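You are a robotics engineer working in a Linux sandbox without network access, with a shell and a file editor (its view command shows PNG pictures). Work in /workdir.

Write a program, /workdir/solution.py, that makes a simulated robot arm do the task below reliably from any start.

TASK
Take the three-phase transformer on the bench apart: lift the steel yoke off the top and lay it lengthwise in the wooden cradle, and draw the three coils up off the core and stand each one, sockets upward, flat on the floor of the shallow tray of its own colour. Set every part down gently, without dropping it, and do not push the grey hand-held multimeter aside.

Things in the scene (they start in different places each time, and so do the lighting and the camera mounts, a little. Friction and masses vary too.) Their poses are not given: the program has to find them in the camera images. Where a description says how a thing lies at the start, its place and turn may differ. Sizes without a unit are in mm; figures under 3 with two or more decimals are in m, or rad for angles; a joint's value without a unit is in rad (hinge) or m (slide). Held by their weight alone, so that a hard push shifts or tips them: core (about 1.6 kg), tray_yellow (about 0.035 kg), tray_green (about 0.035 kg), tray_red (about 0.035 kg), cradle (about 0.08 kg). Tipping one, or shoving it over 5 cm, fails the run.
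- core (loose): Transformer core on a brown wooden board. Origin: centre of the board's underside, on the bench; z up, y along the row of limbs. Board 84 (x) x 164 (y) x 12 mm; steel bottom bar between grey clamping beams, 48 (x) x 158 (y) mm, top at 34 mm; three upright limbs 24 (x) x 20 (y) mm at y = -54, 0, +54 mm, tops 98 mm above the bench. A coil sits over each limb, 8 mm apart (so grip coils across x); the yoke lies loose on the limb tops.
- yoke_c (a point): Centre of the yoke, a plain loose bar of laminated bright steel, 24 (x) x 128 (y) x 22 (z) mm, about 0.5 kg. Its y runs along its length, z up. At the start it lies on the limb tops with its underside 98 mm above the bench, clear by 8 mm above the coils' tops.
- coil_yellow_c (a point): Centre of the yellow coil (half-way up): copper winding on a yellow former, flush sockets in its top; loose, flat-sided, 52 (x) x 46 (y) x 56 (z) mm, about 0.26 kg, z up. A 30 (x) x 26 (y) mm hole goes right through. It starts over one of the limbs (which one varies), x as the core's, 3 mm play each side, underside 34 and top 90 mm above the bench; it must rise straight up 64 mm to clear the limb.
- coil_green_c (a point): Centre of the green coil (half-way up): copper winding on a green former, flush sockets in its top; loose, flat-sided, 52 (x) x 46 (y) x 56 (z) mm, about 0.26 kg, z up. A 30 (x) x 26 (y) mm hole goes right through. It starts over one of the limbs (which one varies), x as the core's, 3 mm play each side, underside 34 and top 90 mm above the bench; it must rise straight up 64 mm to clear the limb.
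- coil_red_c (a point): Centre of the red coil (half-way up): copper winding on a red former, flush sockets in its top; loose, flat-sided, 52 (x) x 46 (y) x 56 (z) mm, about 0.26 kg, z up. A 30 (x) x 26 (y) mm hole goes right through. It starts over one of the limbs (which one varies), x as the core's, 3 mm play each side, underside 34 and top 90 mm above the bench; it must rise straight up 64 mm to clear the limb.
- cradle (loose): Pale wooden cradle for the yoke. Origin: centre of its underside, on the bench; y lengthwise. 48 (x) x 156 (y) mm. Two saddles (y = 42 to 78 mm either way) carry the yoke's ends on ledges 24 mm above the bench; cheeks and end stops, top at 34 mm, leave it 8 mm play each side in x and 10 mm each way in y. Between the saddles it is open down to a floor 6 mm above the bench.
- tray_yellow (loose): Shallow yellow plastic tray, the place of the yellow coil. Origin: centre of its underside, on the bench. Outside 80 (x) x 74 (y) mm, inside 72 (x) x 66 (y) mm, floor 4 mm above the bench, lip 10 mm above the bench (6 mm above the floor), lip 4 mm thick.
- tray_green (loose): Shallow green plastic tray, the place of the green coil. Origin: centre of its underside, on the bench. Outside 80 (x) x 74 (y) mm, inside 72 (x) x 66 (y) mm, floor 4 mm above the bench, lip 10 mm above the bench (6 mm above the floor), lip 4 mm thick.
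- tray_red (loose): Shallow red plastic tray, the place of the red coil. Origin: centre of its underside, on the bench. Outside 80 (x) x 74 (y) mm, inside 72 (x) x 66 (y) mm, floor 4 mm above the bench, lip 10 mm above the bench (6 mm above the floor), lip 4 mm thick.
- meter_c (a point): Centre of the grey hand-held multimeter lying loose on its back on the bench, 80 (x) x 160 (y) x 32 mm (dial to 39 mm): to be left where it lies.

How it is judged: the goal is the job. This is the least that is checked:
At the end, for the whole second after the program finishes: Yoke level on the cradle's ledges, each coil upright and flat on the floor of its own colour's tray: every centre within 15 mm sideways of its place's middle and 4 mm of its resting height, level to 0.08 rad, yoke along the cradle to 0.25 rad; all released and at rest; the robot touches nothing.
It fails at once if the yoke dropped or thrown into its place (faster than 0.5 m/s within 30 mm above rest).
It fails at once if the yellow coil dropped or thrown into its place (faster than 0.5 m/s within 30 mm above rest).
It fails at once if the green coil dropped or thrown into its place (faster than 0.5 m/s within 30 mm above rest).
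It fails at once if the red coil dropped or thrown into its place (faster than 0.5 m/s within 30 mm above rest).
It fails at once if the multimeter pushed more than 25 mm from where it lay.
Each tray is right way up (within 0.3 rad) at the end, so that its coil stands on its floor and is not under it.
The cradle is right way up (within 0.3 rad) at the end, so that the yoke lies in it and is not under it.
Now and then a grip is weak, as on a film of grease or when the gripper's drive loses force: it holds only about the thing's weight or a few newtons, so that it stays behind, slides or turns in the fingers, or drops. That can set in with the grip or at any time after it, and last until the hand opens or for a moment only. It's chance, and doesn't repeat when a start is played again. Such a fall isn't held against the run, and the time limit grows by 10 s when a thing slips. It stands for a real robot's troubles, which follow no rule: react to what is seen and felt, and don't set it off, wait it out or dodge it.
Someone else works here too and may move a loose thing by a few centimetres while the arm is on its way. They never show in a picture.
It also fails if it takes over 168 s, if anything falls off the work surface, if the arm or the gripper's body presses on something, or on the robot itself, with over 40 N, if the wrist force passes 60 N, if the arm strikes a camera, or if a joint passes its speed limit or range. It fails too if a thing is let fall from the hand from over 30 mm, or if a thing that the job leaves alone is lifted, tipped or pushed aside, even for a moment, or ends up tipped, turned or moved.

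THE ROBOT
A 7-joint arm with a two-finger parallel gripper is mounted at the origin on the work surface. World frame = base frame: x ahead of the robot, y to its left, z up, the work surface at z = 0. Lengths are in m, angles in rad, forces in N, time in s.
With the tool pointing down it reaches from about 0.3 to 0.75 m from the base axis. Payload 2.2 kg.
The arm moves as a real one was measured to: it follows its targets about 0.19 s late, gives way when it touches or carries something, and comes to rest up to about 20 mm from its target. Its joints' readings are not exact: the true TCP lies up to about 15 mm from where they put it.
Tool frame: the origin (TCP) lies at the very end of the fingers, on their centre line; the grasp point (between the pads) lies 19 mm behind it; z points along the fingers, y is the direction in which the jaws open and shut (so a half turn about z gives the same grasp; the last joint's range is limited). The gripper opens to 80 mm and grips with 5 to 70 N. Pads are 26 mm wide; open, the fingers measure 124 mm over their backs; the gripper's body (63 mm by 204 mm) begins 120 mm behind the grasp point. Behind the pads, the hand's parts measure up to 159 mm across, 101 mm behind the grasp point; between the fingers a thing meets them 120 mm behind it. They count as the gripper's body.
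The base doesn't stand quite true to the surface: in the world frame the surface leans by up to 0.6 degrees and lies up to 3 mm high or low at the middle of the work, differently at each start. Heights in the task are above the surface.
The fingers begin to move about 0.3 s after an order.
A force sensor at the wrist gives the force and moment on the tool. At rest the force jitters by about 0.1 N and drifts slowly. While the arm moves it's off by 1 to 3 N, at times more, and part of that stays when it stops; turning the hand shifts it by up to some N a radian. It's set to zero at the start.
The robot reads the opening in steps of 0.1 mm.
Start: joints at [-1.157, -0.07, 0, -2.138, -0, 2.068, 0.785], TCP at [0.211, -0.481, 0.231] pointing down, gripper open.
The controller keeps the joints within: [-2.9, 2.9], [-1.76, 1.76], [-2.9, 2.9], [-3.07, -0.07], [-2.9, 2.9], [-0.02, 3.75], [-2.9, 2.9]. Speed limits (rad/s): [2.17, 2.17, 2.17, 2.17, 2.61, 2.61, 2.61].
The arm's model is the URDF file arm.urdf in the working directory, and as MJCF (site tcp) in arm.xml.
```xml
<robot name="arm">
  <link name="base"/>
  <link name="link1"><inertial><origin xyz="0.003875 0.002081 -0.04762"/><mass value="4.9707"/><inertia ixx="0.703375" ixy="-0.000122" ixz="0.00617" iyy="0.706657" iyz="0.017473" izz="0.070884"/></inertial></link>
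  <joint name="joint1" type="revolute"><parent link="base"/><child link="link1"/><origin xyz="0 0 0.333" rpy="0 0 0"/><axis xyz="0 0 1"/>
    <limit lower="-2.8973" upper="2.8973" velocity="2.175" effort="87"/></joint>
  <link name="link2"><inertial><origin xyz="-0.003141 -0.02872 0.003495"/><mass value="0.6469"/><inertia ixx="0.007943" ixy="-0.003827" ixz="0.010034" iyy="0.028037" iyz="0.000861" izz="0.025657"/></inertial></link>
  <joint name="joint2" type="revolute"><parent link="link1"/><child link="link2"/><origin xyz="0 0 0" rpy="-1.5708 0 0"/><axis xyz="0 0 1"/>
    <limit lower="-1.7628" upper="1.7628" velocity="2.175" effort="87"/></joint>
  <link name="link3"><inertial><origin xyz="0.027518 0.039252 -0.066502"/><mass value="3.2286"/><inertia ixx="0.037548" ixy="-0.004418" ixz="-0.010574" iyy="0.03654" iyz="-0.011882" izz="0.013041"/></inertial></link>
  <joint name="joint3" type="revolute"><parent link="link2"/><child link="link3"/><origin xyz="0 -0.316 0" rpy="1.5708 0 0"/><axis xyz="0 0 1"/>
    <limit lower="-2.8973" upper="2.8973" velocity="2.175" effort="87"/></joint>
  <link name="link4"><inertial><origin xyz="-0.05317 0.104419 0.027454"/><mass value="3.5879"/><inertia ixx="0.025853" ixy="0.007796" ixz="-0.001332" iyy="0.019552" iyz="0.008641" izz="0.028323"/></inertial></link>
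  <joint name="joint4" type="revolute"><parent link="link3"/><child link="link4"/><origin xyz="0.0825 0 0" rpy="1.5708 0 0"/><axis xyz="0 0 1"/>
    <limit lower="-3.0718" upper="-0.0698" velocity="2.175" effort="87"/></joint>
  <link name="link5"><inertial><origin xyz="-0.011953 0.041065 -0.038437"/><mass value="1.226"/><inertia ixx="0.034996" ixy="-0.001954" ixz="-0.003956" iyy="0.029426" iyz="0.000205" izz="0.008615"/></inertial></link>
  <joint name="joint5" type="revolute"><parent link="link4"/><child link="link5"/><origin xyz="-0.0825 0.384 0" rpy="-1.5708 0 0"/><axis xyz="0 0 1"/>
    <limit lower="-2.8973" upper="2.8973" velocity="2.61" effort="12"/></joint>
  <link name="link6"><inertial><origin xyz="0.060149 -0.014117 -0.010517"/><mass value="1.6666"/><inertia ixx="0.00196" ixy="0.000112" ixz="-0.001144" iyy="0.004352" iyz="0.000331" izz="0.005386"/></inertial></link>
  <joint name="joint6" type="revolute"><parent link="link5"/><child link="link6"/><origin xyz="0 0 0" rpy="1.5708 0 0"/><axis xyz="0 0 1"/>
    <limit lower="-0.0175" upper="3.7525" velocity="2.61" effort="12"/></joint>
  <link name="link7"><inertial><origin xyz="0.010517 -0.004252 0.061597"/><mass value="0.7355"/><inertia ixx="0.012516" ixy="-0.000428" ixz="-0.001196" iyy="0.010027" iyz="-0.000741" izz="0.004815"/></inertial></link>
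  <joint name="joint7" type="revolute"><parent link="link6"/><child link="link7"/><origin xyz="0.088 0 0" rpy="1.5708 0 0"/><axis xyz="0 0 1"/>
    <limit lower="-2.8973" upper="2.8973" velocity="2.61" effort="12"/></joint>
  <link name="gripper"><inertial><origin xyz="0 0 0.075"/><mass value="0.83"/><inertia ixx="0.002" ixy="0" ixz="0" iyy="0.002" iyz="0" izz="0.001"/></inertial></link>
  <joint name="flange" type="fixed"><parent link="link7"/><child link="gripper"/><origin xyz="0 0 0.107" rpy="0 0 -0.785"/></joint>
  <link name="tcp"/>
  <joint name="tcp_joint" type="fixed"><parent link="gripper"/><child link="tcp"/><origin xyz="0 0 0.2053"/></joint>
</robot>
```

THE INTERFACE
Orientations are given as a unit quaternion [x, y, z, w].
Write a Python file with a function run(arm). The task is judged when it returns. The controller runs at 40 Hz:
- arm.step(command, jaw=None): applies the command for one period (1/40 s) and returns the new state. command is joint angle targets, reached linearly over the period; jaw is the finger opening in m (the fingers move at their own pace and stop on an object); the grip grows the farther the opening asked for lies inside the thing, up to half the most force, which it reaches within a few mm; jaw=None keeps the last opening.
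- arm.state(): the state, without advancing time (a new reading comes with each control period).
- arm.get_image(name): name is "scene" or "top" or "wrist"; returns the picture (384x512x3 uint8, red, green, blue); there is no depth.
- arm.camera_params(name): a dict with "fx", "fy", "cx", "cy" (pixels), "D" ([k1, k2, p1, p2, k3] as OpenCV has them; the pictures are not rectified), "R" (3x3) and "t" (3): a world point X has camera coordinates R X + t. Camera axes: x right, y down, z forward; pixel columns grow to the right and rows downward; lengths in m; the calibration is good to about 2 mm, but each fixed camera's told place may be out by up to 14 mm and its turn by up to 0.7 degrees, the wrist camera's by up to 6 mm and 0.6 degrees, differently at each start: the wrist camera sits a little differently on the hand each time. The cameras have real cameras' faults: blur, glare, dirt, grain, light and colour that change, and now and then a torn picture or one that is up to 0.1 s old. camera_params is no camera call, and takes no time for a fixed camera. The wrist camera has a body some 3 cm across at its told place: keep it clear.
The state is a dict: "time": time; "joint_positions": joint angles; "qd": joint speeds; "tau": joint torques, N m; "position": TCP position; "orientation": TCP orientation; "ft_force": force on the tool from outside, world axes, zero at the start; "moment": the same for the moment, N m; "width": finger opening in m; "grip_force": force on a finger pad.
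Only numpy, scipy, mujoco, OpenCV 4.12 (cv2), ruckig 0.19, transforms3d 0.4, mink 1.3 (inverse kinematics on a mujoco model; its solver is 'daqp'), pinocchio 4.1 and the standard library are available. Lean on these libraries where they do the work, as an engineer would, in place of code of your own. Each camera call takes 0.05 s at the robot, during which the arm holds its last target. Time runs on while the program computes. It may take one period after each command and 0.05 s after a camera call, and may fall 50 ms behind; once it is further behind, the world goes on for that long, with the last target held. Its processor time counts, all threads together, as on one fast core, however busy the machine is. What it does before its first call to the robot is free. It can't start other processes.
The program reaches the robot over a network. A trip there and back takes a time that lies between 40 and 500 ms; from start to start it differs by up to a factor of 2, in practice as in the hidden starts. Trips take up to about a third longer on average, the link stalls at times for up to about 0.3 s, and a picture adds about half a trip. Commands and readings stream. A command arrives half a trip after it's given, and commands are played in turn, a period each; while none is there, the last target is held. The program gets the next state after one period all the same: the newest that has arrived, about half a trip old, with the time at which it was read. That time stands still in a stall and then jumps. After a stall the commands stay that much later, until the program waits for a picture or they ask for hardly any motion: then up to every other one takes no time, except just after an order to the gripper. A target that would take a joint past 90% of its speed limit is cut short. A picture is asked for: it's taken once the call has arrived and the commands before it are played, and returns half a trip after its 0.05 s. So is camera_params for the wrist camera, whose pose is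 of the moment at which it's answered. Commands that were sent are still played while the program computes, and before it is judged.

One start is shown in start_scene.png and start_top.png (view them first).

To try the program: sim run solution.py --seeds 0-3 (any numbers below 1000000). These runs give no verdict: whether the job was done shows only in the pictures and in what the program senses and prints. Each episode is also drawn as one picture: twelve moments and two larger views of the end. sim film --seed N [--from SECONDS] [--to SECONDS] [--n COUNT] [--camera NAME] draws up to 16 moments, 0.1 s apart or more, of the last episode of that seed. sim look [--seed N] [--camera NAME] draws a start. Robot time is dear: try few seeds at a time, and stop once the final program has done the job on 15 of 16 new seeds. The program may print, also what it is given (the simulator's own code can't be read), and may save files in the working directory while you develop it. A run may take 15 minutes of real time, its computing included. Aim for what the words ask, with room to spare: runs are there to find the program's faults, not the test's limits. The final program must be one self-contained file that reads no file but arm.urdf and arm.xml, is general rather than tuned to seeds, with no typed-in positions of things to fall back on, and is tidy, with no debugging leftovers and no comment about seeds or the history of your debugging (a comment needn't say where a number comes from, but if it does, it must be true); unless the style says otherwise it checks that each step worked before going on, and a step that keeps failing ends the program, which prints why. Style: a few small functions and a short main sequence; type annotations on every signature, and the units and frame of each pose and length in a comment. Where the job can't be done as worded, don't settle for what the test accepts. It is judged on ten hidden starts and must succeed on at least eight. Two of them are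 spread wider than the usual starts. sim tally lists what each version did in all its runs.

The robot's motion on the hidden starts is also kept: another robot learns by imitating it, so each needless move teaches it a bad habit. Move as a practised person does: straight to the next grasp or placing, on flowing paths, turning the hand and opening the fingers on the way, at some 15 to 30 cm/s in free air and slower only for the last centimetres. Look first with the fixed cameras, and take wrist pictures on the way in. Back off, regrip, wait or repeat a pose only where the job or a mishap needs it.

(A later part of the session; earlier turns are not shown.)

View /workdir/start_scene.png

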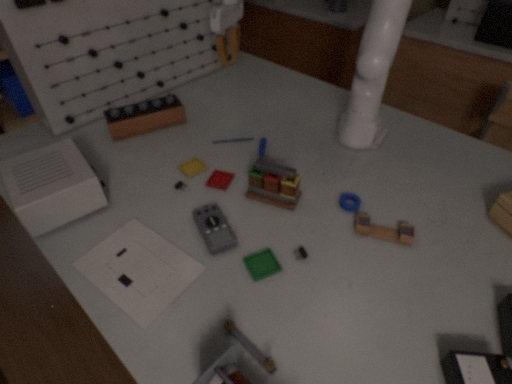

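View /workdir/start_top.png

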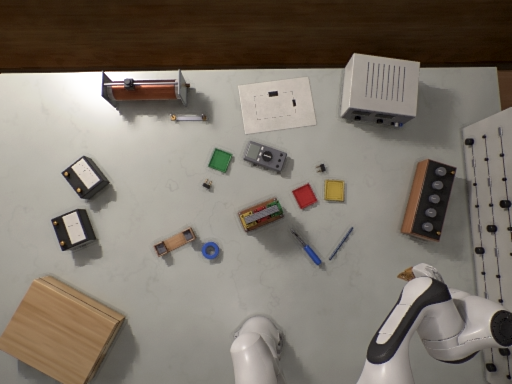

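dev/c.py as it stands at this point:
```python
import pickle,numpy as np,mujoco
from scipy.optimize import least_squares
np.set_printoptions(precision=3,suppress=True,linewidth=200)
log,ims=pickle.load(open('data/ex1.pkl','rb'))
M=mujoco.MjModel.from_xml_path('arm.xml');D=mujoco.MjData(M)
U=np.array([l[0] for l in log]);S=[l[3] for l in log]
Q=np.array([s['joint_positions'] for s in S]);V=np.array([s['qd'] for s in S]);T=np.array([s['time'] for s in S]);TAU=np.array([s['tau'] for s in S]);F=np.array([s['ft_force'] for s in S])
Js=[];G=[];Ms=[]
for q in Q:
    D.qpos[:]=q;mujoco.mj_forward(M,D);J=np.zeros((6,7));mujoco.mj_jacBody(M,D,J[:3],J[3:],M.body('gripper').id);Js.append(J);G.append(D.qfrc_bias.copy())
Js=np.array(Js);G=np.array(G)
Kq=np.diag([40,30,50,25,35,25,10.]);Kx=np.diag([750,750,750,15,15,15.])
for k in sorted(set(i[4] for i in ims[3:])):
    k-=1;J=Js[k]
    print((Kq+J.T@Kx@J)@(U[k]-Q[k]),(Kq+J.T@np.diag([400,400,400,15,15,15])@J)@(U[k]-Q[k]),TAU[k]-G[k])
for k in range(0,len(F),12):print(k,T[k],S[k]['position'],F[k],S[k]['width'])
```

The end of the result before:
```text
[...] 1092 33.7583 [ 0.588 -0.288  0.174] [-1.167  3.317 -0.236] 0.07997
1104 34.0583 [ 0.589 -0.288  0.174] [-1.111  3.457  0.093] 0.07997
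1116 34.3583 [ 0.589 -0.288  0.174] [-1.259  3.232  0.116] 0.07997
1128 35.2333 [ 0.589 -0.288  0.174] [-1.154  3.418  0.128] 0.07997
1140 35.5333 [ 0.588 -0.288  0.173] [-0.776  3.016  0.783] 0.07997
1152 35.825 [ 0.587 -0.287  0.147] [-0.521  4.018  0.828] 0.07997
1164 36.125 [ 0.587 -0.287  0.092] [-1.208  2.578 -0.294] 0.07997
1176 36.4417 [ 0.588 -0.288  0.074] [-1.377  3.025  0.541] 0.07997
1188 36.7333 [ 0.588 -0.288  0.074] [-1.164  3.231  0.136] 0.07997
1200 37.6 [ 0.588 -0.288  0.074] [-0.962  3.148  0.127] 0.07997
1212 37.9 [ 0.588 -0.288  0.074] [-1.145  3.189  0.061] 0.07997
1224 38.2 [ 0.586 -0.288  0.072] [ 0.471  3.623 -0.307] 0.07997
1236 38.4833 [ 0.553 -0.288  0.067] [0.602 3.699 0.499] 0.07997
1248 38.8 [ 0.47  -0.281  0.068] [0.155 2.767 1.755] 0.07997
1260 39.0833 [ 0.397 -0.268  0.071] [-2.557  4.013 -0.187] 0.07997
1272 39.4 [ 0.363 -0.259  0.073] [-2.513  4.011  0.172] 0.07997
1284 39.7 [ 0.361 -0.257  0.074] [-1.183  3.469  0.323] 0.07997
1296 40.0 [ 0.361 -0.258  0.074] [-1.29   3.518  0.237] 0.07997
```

```bash
cd /workdir; cat > dev/d.py <<'E'
exec(open('dev/c.py').read().split("for k in sorted")[0])
import sys
from scipy.ndimage import gaussian_filter1d as gf
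for body in ['gripper','tcp']:
  Js=[]
  for q in Q:
    D.qpos[:]=q;mujoco.mj_forward(M,D);J=np.zeros((6,7))
    mujoco.mj_jacBody(M,D,J[:3],J[3:],M.body('gripper').id) if body=='gripper' else mujoco.mj_jacSite(M,D,J[:3],J[3:],0)
    Js.append(J)
  Js=np.array(Js)
  idx=np.arange(len(U));tk=np.polyfit(idx[:160],T[:160],1)
  sel=np.arange(20,160)
  def res(p):
    kk=(T[sel]-T[0])/0.025-p[0]
    u=np.array([np.interp(kk,idx,U[:,j]) for j in range(7)]).T
    J=Js[sel];e=u-Q[sel];v=V[sel]
    w=np.einsum('nij,nj->ni',J,e)*np.repeat(p[1:3],3)-np.einsum('nij,nj->ni',J,v)*np.repeat(p[3:5],3)
    return (e*[40,30,50,25,35,25,10]*p[5]-v*[4,6,5,5,3,2,1]*p[6]+np.einsum('nij,ni->nj',J,w)-(TAU-G)[sel]).ravel()
  r=least_squares(res,[6,400,15,37,2,1,1]);print(body,r.x,r.fun.std())
A=np.gradient(gf(V,1.5,axis=0),axis=0)/0.025
R=[]
for q,v,a in zip(Q,V,A):
    D.qpos[:]=q;D.qvel[:]=v;D.qacc[:]=a;mujoco.mj_inverse(M,D);R.append(D.qfrc_inverse.copy())
R=TAU-np.array(R)
for j in range(7):
    m=abs(V[:,j])>0.008
    if m.sum()<10: continue
    X=np.c_[np.sign(V[m,j]),V[m,j],np.ones(m.sum()),G[m,j]-G[m,j].mean()]
    c=np.linalg.lstsq(X,R[m,j],rcond=None)[0];print(j,m.sum(),c,G[m,j].mean(),(X@c-R[m,j]).std())
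    for lo,hi in [(.004,.015),(.015,.05),(.05,.15),(.15,.4),(.4,2)]:
        a=(V[:,j]>lo)&(V[:,j]<hi);b=(-V[:,j]>lo)&(-V[:,j]<hi)
        print('    ',lo,R[a,j].mean() if a.any() else None,R[b,j].mean() if b.any() else None)
E
python dev/d.py
```

```text
gripper [ 12.267 389.158  15.297  35.26    1.998   1.103   1.339] 0.11074853787730594
tcp [ 12.29  225.96   21.282  19.074   2.776   1.492   1.706] 0.2796987897475898
0 423 [ 0.947 -0.416 -0.279  0.   ] 0.0 0.11396146856871467
     0.004 0.6695484922747577 -1.1626637128674375
     0.015 0.6196597797591399 -1.2248360819927506
     0.05 0.6266055634324758 -1.1638373148695735
     0.15 0.571188767305299 -1.1325123399905557
     0.4 0.41411042482668187 -1.0336388948706934
1 587 [ 1.153  0.132 -1.662  0.037] -33.34421317238755 0.15965011985217187
     0.004 -0.5877013706547978 -2.7425606506375173
     0.015 -0.4956718817712341 -2.7864148282348613
     0.05 -0.48049454821475013 -2.790755226830234
     0.15 -0.5704928934534089 -2.731750282673815
     0.4 None -3.044365504750799
2 54 [ 0.148  2.579  0.042 -2.503] 0.07136457806011004 0.06403311634472482
     0.004 0.6949662587059429 -0.2833822784965131
     0.015 None -0.4824931729646083
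     0.05 None -0.5966787770936475
     0.15 None None
     0.4 None None
3 533 [ 0.915 -0.242  1.087  0.056] 21.553543647876662 0.1253036505564934
     0.004 2.0185125212722723 0.14697792236150498
     0.015 2.000835026285328 0.17812147788071878
     0.05 1.9567125979712656 0.23731258495753693
     0.15 1.977731575778671 0.16113642438569437
     0.4 None 0.28078997642208553
5 433 [ 0.665  0.348 -0.011 -1.056] 2.353034653744966 0.059092655006215515
     0.004 0.7047970498632293 -0.7086578343959474
     0.015 0.6761539684665744 -0.7405617061423181
     0.05 0.71145975151192 -0.7381696224788038
     0.15 0.7642366131907107 -0.8291120515761153
     0.4 None -0.8530481078810963
6 368 [ 0.555 -0.095  0.002 -8.632] -0.0002977009213636128 0.047584880443568955
     0.004 0.5420600203042647 -0.535612515042517
     0.015 0.5286729565742164 -0.5438711744334505
     0.05 0.531698936381696 -0.542654010425017
     0.15 0.5555599299714886 -0.5325879215249627
     0.4 None -0.4896454635699242
```

```bash
cd /workdir; for s in $(seq 0 23); do p=$(sim look --seed $s --camera wrist | cut -d' ' -f2); mv $p data/wrist_$s.png; done; python -c "
import cv2,numpy as np
def en(im):
    x=im.astype(float)/np.percentile(im[:200],60,axis=(0,1));return np.clip(x**.6*200,0,255).astype('u1')
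ims=[en(cv2.imread(f'data/wrist_{s}.png'))[160:,:440] for s in range(24)]
cv2.imwrite('dev/m.png',np.vstack([np.hstack(ims[i*4:i*4+4]) for i in range(6)]))
im=cv2.resize(en(cv2.imread('data/wrist_0.png'))[184:,:440],None,fx=4,fy=4,interpolation=cv2.INTER_CUBIC)
cv2.imwrite('dev/m2.png',im)"
```

View /workdir/dev/m.png

View /workdir/dev/m2.png

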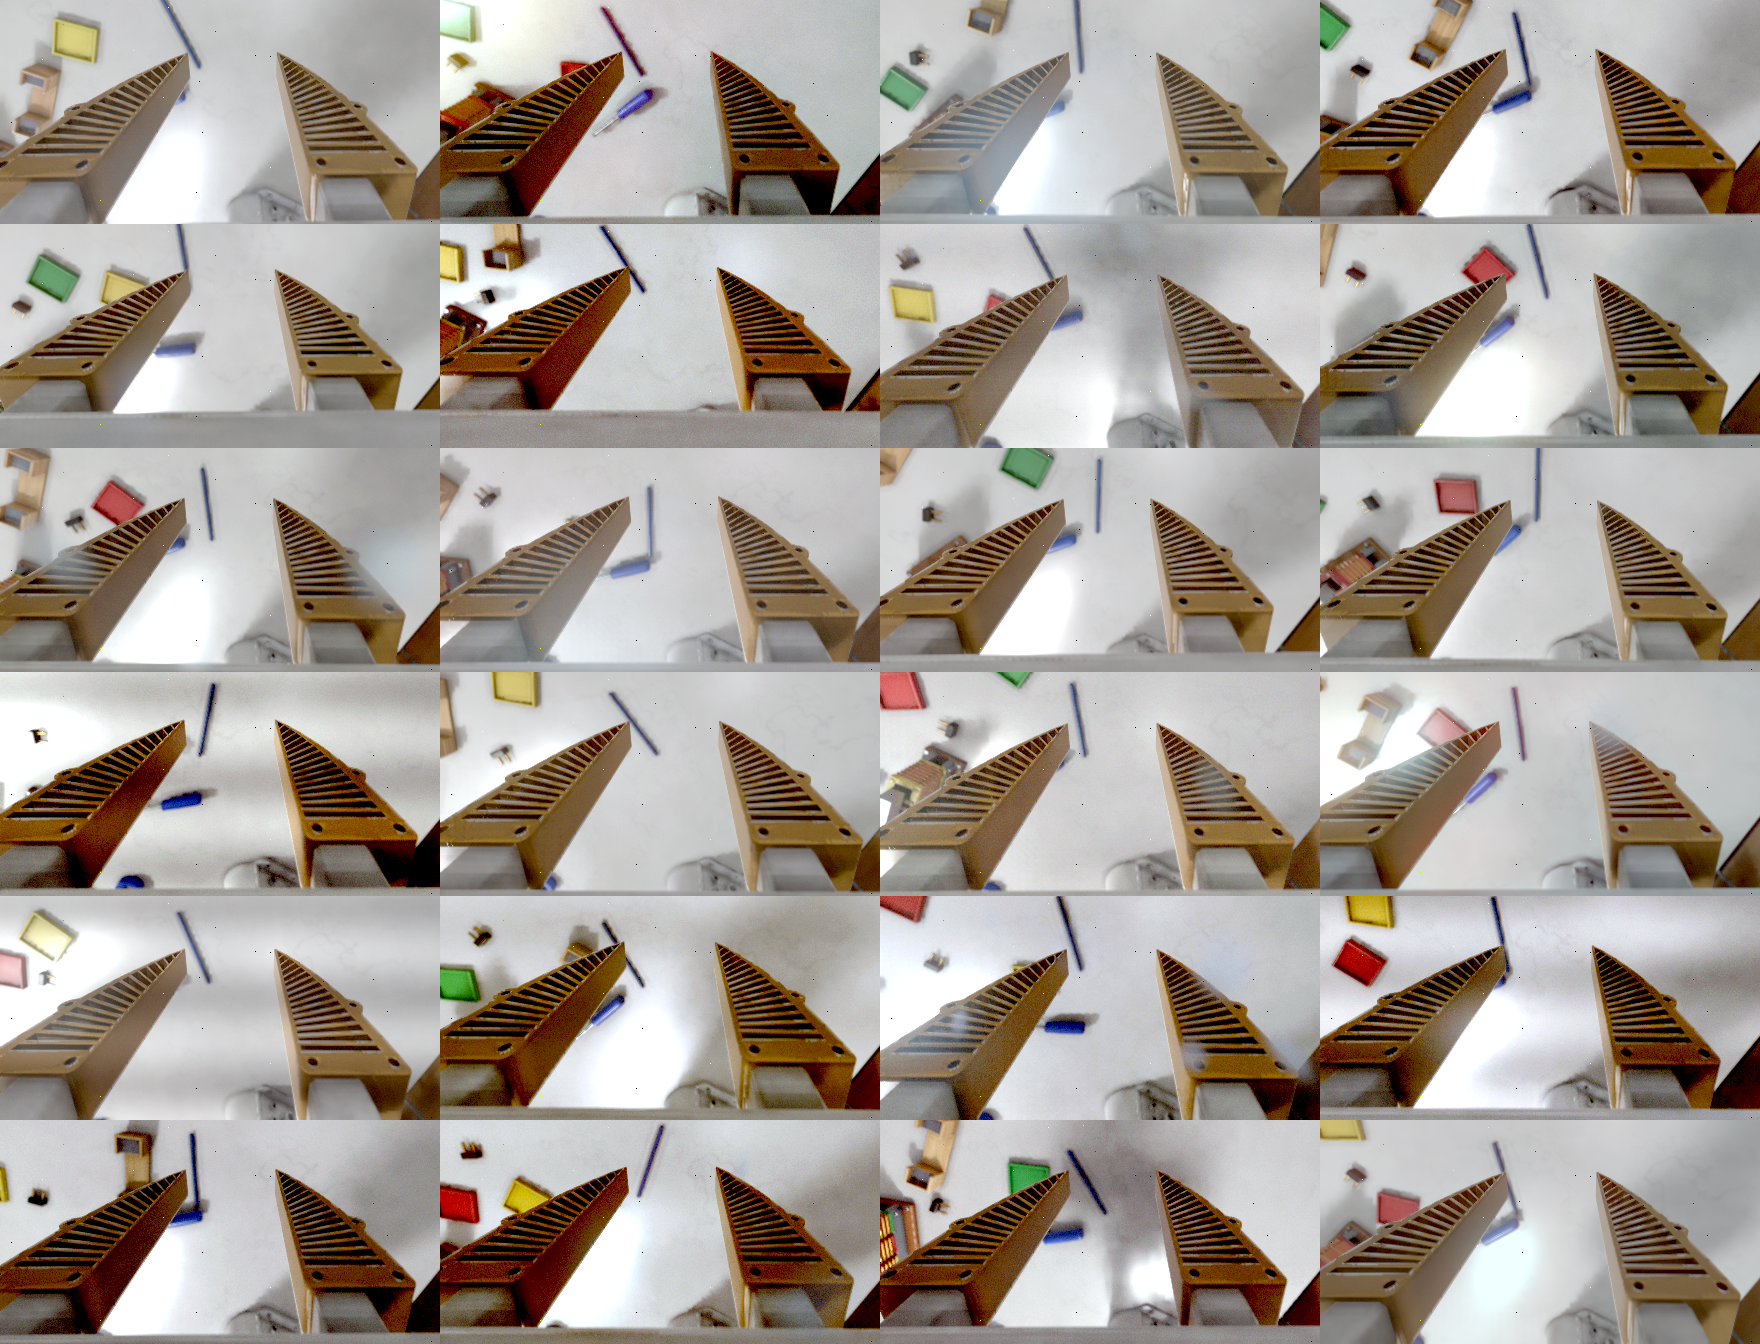

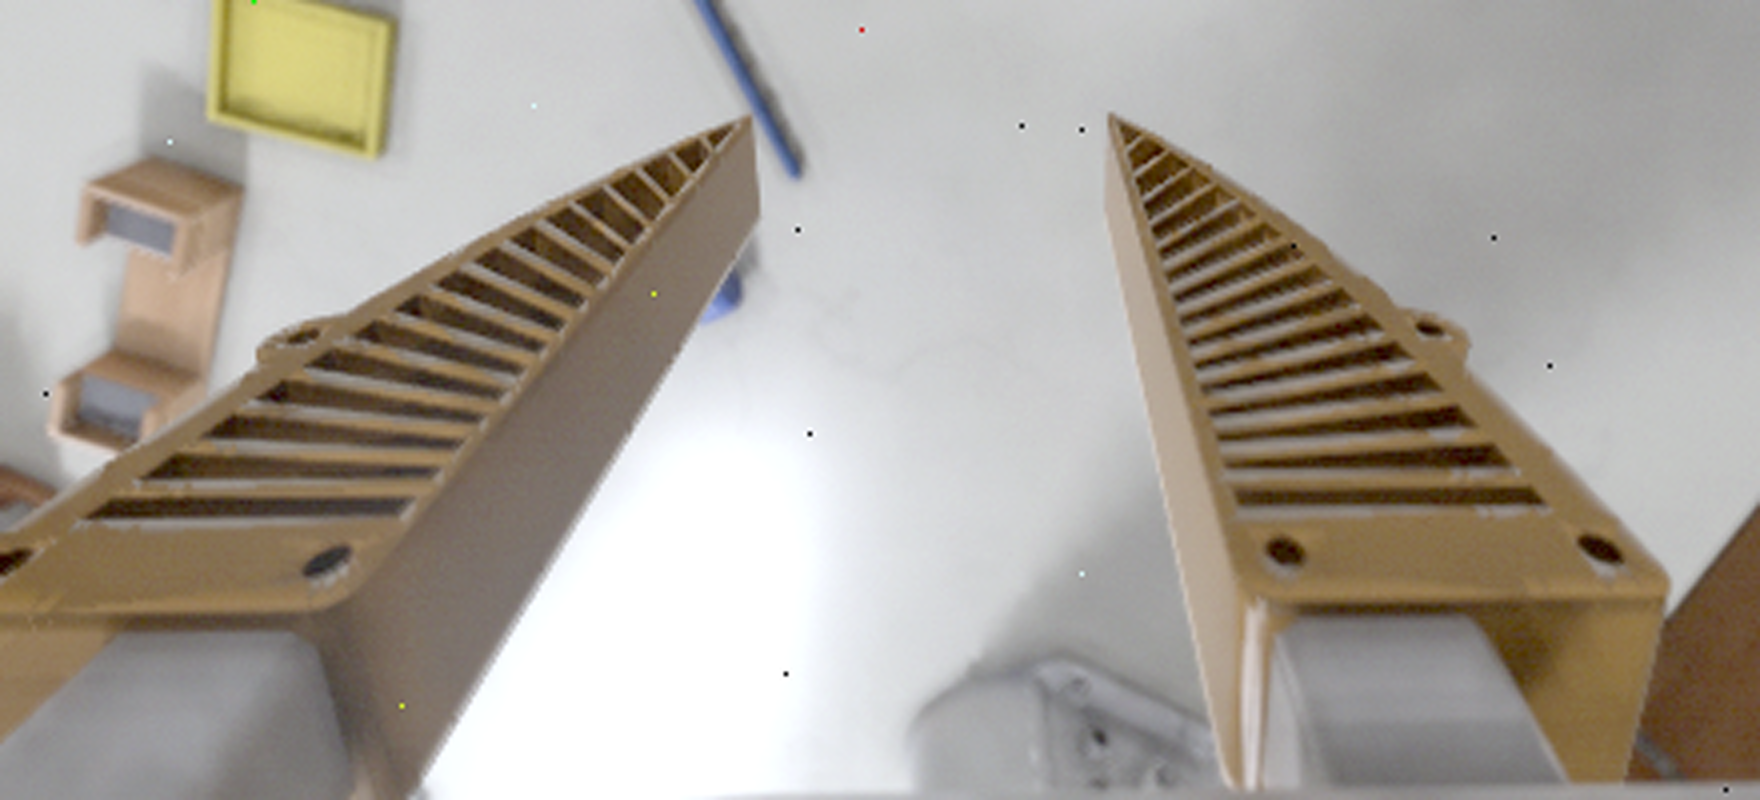

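```bash
cd /workdir; cat > dev/fing.py <<'E'
import pickle,numpy as np,cv2
from scipy.optimize import least_squares
from scipy.ndimage import map_coordinates
from scipy.spatial.transform import Rotation as Rot
np.set_printoptions(precision=2,suppress=True,linewidth=200)
d=pickle.load(open('data/c0_1245.pkl','rb'));s=d['s'];p=d['wrist'][1]
Rt=Rot.from_quat(s['orientation']).as_matrix();C=Rt.T@(-p['R'].T@p['t']-s['position'])*1e3;RC=Rt.T@p['R'].T
w=80.5
def proj(X,c):
    Y=(X-C-c[:3])@(RC@Rot.from_rotvec(c[3:]*1e-3).as_matrix());return Y[:,:2]/Y[:,2:]*p['fx']+[255.5,191.5]
def segs(g):
    a,ar,b,br,t0,t1,t2,b2,i0,i1=g;S=[]
    for s in(-1,1):
        P=lambda x,t,z:np.array([x,s*(w/2+t),z])
        S+=[(P(-ar,i0,0),P(-br,i1,-75),24,s),(P(a,t0,0),P(b,t1,-45),20,-s),(P(b,t1,-45)*.6+.4*P(b2,t2,-90),P(b2,t2,-90),10,-s)]
        if s<0:S+=[(P(a,i0,0),P(-ar,i0,0),12,-1)]
    return S
def pts(g):
    X=[];T=[];sg=[]
    for A,B,n,s in segs(g):
        u=(np.arange(n)+1)/(n+1);X+=list(A+u[:,None]*(B-A));T+=[(B-A)/np.linalg.norm(B-A)]*n;sg+=[s]*n
    return np.array(X),np.array(T),np.array(sg)
ims=[]
for k in range(24):
    im=cv2.medianBlur(cv2.imread(f'data/wrist_{k}.png'),3).astype('f');im/=np.percentile(im[:200],60,axis=(0,1));ims.append(cv2.GaussianBlur(im[...,0],(0,0),.7))
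g=np.array([12,12,13,13,.5,14,26,13,0,0.]);cs=np.zeros((24,6))
for it,r in enumerate([14,12,8,6,4,3,3,2]):
    X,T,sg=pts(g);obs=[]
    for im,c in zip(ims,cs):
        uv=proj(X,c);t=proj(X+T,c)-uv;t/=np.linalg.norm(t,axis=1)[:,None];n=np.c_[-t[:,1],t[:,0]]*sg[:,None]
        o=np.arange(-r,r+.01,.25);P=uv[:,None]+o[None,:,None]*n[:,None]
        pr=map_coordinates(im,[P[...,1],P[...,0]],order=3,mode='nearest');gr=np.gradient(pr,axis=1)
        obs.append((uv+o[gr.argmax(1)][:,None]*n,n))
    def res(x):
        X,_,_=pts(x[:10]);c=x[10:].reshape(-1,6)
        return np.concatenate([((proj(X,ci)-o)*n).sum(1) for ci,(o,n) in zip(c,obs)]+[(c/[3,3,3,5,5,5]).ravel()*.5,c.mean(0)/[3,3,3,5,5,5]*5,(x[:10]-[12,12,13,13,.5,14,26,13,0,0.])*.1])
    R=least_squares(res,np.r_[g,cs.ravel()],loss='soft_l1',f_scale=.5,max_nfev=15);g=R.x[:10];cs=R.x[10:].reshape(-1,6);print(g,np.median(abs(R.fun)))
print(cs,cs.mean(0),cs.std(0))
im=cv2.resize(cv2.imread('data/wrist_0.png'),None,fx=4,fy=4,interpolation=cv2.INTER_CUBIC)
for u in proj(pts(g)[0],cs[0]):cv2.circle(im,tuple(((u+.375)*4).astype(int)),2,(0,255,0),-1)
cv2.imwrite('dev/m.png',im[736:,:1760])
E
time python dev/fing.py
```

View /workdir/dev/m.png

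```text
[18.04 13.5  18.03 13.96 -9.79 11.95 26.23 18.74  2.37  2.06] 0.38483338220313956
[15.72 14.34 15.15 16.04 -8.61 16.42 32.27 14.88  2.74  2.85] 0.3612771140697503
[16.29 13.47 19.09 13.09 -9.57  8.73 28.52 18.06  2.34  1.71] 0.353087411599061
[ 16.5   13.64  17.81  14.76 -10.32  11.82  28.13  17.9    2.36   2.69] 0.2878953761531725
[ 17.26  13.54  17.17  15.3  -11.47  13.04  28.13  17.85   2.34   3.02] 0.25894569081218544
[ 17.14  13.45  17.33  15.34 -10.88  12.56  28.31  17.8    2.33   3.04] 0.2619085323463001
[ 16.94  13.44  17.46  15.22 -10.58  12.34  28.22  17.87   2.32   2.99] 0.2578192463884401
[ 17.14  13.55  17.28  15.18 -11.14  12.7   28.29  17.78   2.36   2.99] 0.26047199917511665
[[  2.02 -10.61   6.27  -3.04  19.61 -21.59]
 [ -0.01  10.83 -17.47  18.99 -11.31  61.29]
 [  3.37  -4.16   1.26  -3.46  -3.32  -9.  ]
 [ -1.39  -5.72   6.44  -2.56   5.82 -11.93]
 [ -1.76  -4.04  -1.23  -3.24  -1.63  -5.  ]
 [ -3.86   0.69 -22.65  15.03  -1.18  21.17]
 [ -1.38  -8.64  10.36  -0.5    9.48 -16.63]
 [ -1.14  -0.57   1.56   3.91  -4.63   3.6 ]
 [  1.37  -0.48   1.22  -6.47  -2.61  -3.7 ]
 [ -0.68  -7.5    7.39  -8.85  -0.2  -15.61]
 [  2.65   1.32  -4.92   0.18   4.07  12.07]
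 [  3.84  -6.37  -1.07  -1.22   0.24 -16.4 ]
 [ -2.81  -4.09   8.44  -5.45   1.46  -8.93]
 [ -0.19  -8.41   8.45 -11.26  -0.89 -20.93]
 [  2.43  -8.14   5.91 -12.66  10.58 -17.12]
 [ -2.75   4.26   1.1    8.05  -2.15  13.54]
 [  1.8   -1.82   3.13   1.1   -2.2   -1.74]
 [ -4.45  -0.53   7.37  -3.36 -13.75  -7.6 ]
 [  1.84  -4.65   6.85  -1.17  -2.52 -10.52]
 [  3.11  -1.4   -5.92  -8.6    4.82 -16.37]
 [ -2.5    2.58 -16.28  28.75   2.61  39.7 ]
 [ -2.51   5.89 -16.93  13.64 -14.94  46.3 ]
 [  1.88  -3.66   1.03  -9.37  -3.59  -0.2 ]
 [  0.53  -4.68   7.98  -4.23  -1.55 -12.13]] [-0.02 -2.5  -0.07  0.18 -0.32  0.09] [ 2.38  4.99  9.21  9.89  7.31 21.58]

real	0m24.475s
user	1m12.533s
sys	0m0.340s
```

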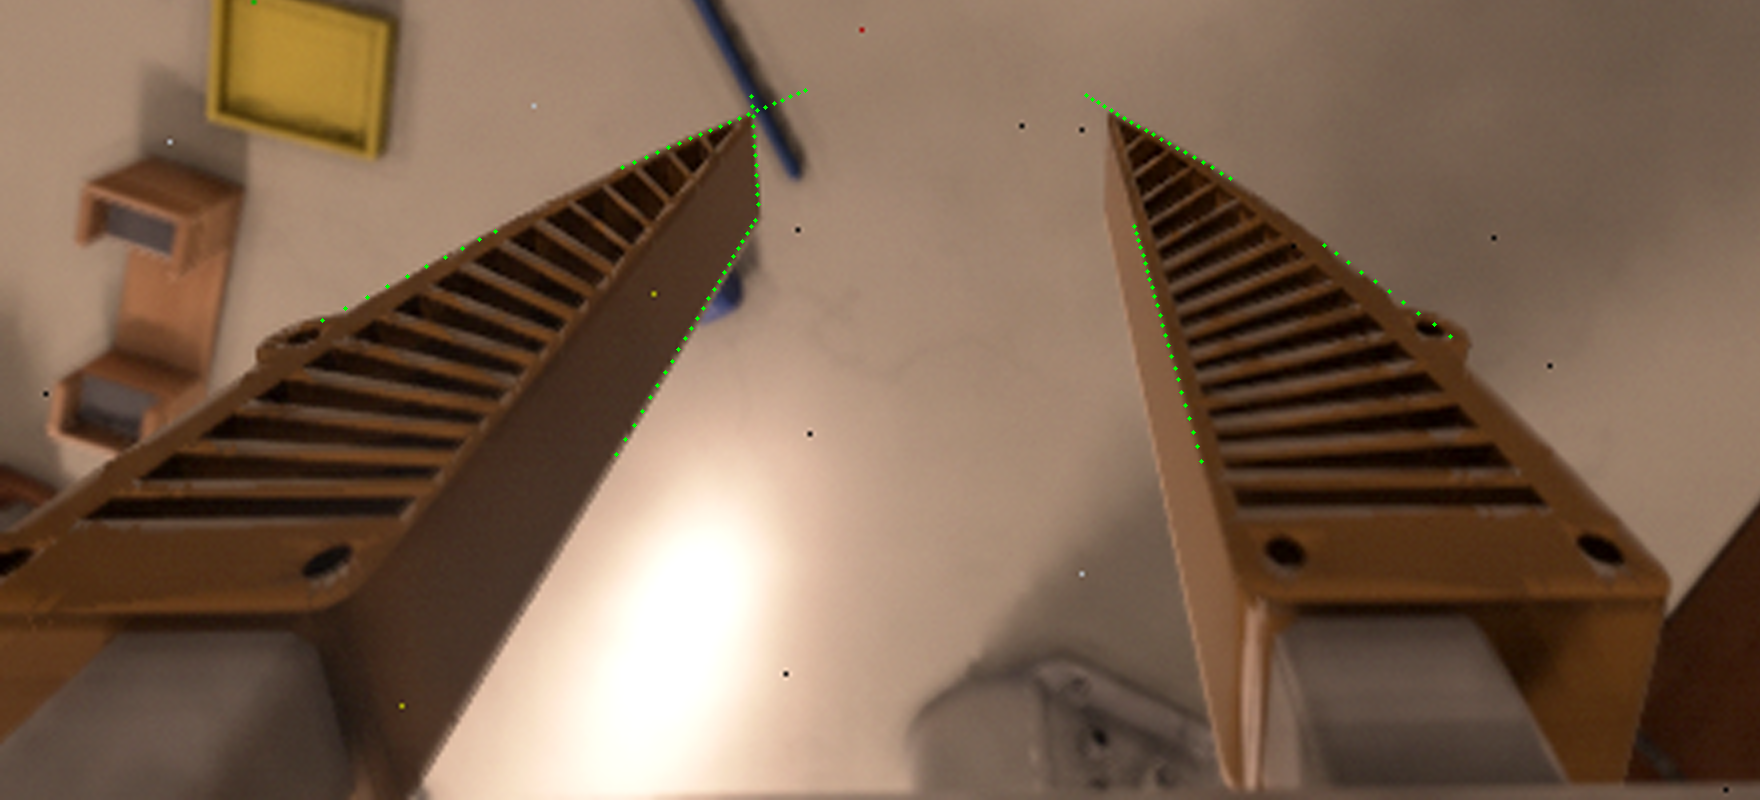

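```bash
cd /workdir; export OMP_NUM_THREADS=1 OPENBLAS_NUM_THREADS=1; python - <<'E'
s=open('dev/fing.py').read()
s=s.replace("ims.append(cv2.GaussianBlur(im[...,0],(0,0),.7))","ims.append(cv2.GaussianBlur((im[...,0]-im[...,2])/(im[...,0]+im[...,2]+.1),(0,0),.7))")
s=s.replace("a,ar,b,br,t0,t1,t2,b2,i0,i1=g;","a,ar,b,br,t0,t1,t2,b2,i0,i1=g;ar=b=br=b2=a;i1=i0;t0=i0+.5;")
s=s.replace("P(-br,i1,-75),24","P(-br,i1,-95),24").replace("[12,12,13,13,.5,14,26,13,0,0.]","[13,12,13,13,.5,14,26,13,0,0.]").replace("P(b2,t2,-90),P(b2,t2,-90),10","P(b2,t2,-90),P(b2,t2,-90),10").replace("[14,12,8,6,4,3,3,2]","[12,8,6,4,3,2]")
s=s.replace(",(P(b,t1,-45)*.6+.4*P(b2,t2,-90),P(b2,t2,-90),10,-s)",",(P(b,t1,-45),P(b2,t2,-75),10,-s)").replace("14,26,13","14,21,13")
open('dev/fing.py','w').write(s)
E
python dev/fing.py
```

View /workdir/dev/m.png

```text
[12.89 12.   13.   13.    0.5  20.37 31.05 13.    2.7   0.  ] 0.6909427389451624
[12.55 12.   13.   13.    0.5  25.09 35.02 13.    3.52  0.  ] 0.3214588354786685
[12.62 12.   13.   13.    0.5  24.97 34.39 13.    3.5   0.  ] 0.26971685263759926
[12.62 12.   13.   13.    0.5  24.91 34.43 13.    3.48 -0.  ] 0.2629636069217799
[12.61 12.   13.   13.    0.5  24.86 34.36 13.    3.45 -0.  ] 0.25497452374543184
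[12.64 12.   13.   13.    0.5  24.83 34.25 13.    3.44  0.  ] 0.255788974192646
[[  4.75 -12.41   4.66   3.29  21.44 -44.22]
 [  5.8   -0.76  -4.03   1.37   9.97 -18.43]
 [  6.09  -9.26 -18.35  31.94  -3.54 -76.04]
 [  1.73  -9.31   5.54   0.17  15.93 -43.71]
 [  1.34  -6.66  -2.31  -1.37   7.12 -26.92]
 [ -1.63  -9.88   1.61  -7.37  10.21 -46.91]
 [  1.49  -9.71   8.77   3.38   8.55 -36.71]
 [  1.95  -4.94  -0.84  11.19   9.45 -30.96]
 [  3.63  -3.3   -0.44   6.69   3.59 -34.64]
 [  4.46  -1.97 -19.34   9.37   7.55   8.68]
 [  6.08  -2.15  -6.43   5.95  12.48 -23.3 ]
 [  6.53  -8.45  -1.82   6.12   2.59 -43.36]
 [  0.26  -7.57   6.58  -1.14  13.11 -38.93]
 [  1.92 -10.64   7.47  -1.94   5.07 -44.3 ]
 [  4.27 -10.18   4.45   0.86  14.25 -41.17]
 [  1.07   1.13  -0.71  10.56   7.39 -18.24]
 [  5.33  -5.48   1.87   5.79   7.98 -36.34]
 [ -0.68  -4.98   4.24  -2.78   4.33 -38.53]
 [  5.86  -8.08   6.5   -1.95   6.5  -43.46]
 [  5.35  -4.39  -4.24  -3.17  16.34 -38.67]
 [  1.54  -7.77   4.51   1.91  10.93 -35.36]
 [  0.83  -5.55   0.63  -1.46   2.49 -30.39]
 [  5.29  -7.38  -0.93  -5.64   7.36 -32.29]
 [  2.8   -7.89   6.34   7.37   6.22 -43.47]] [  3.17  -6.57   0.16   3.3    8.64 -35.74] [ 2.35  3.33  6.99  7.73  5.2  14.53]
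```

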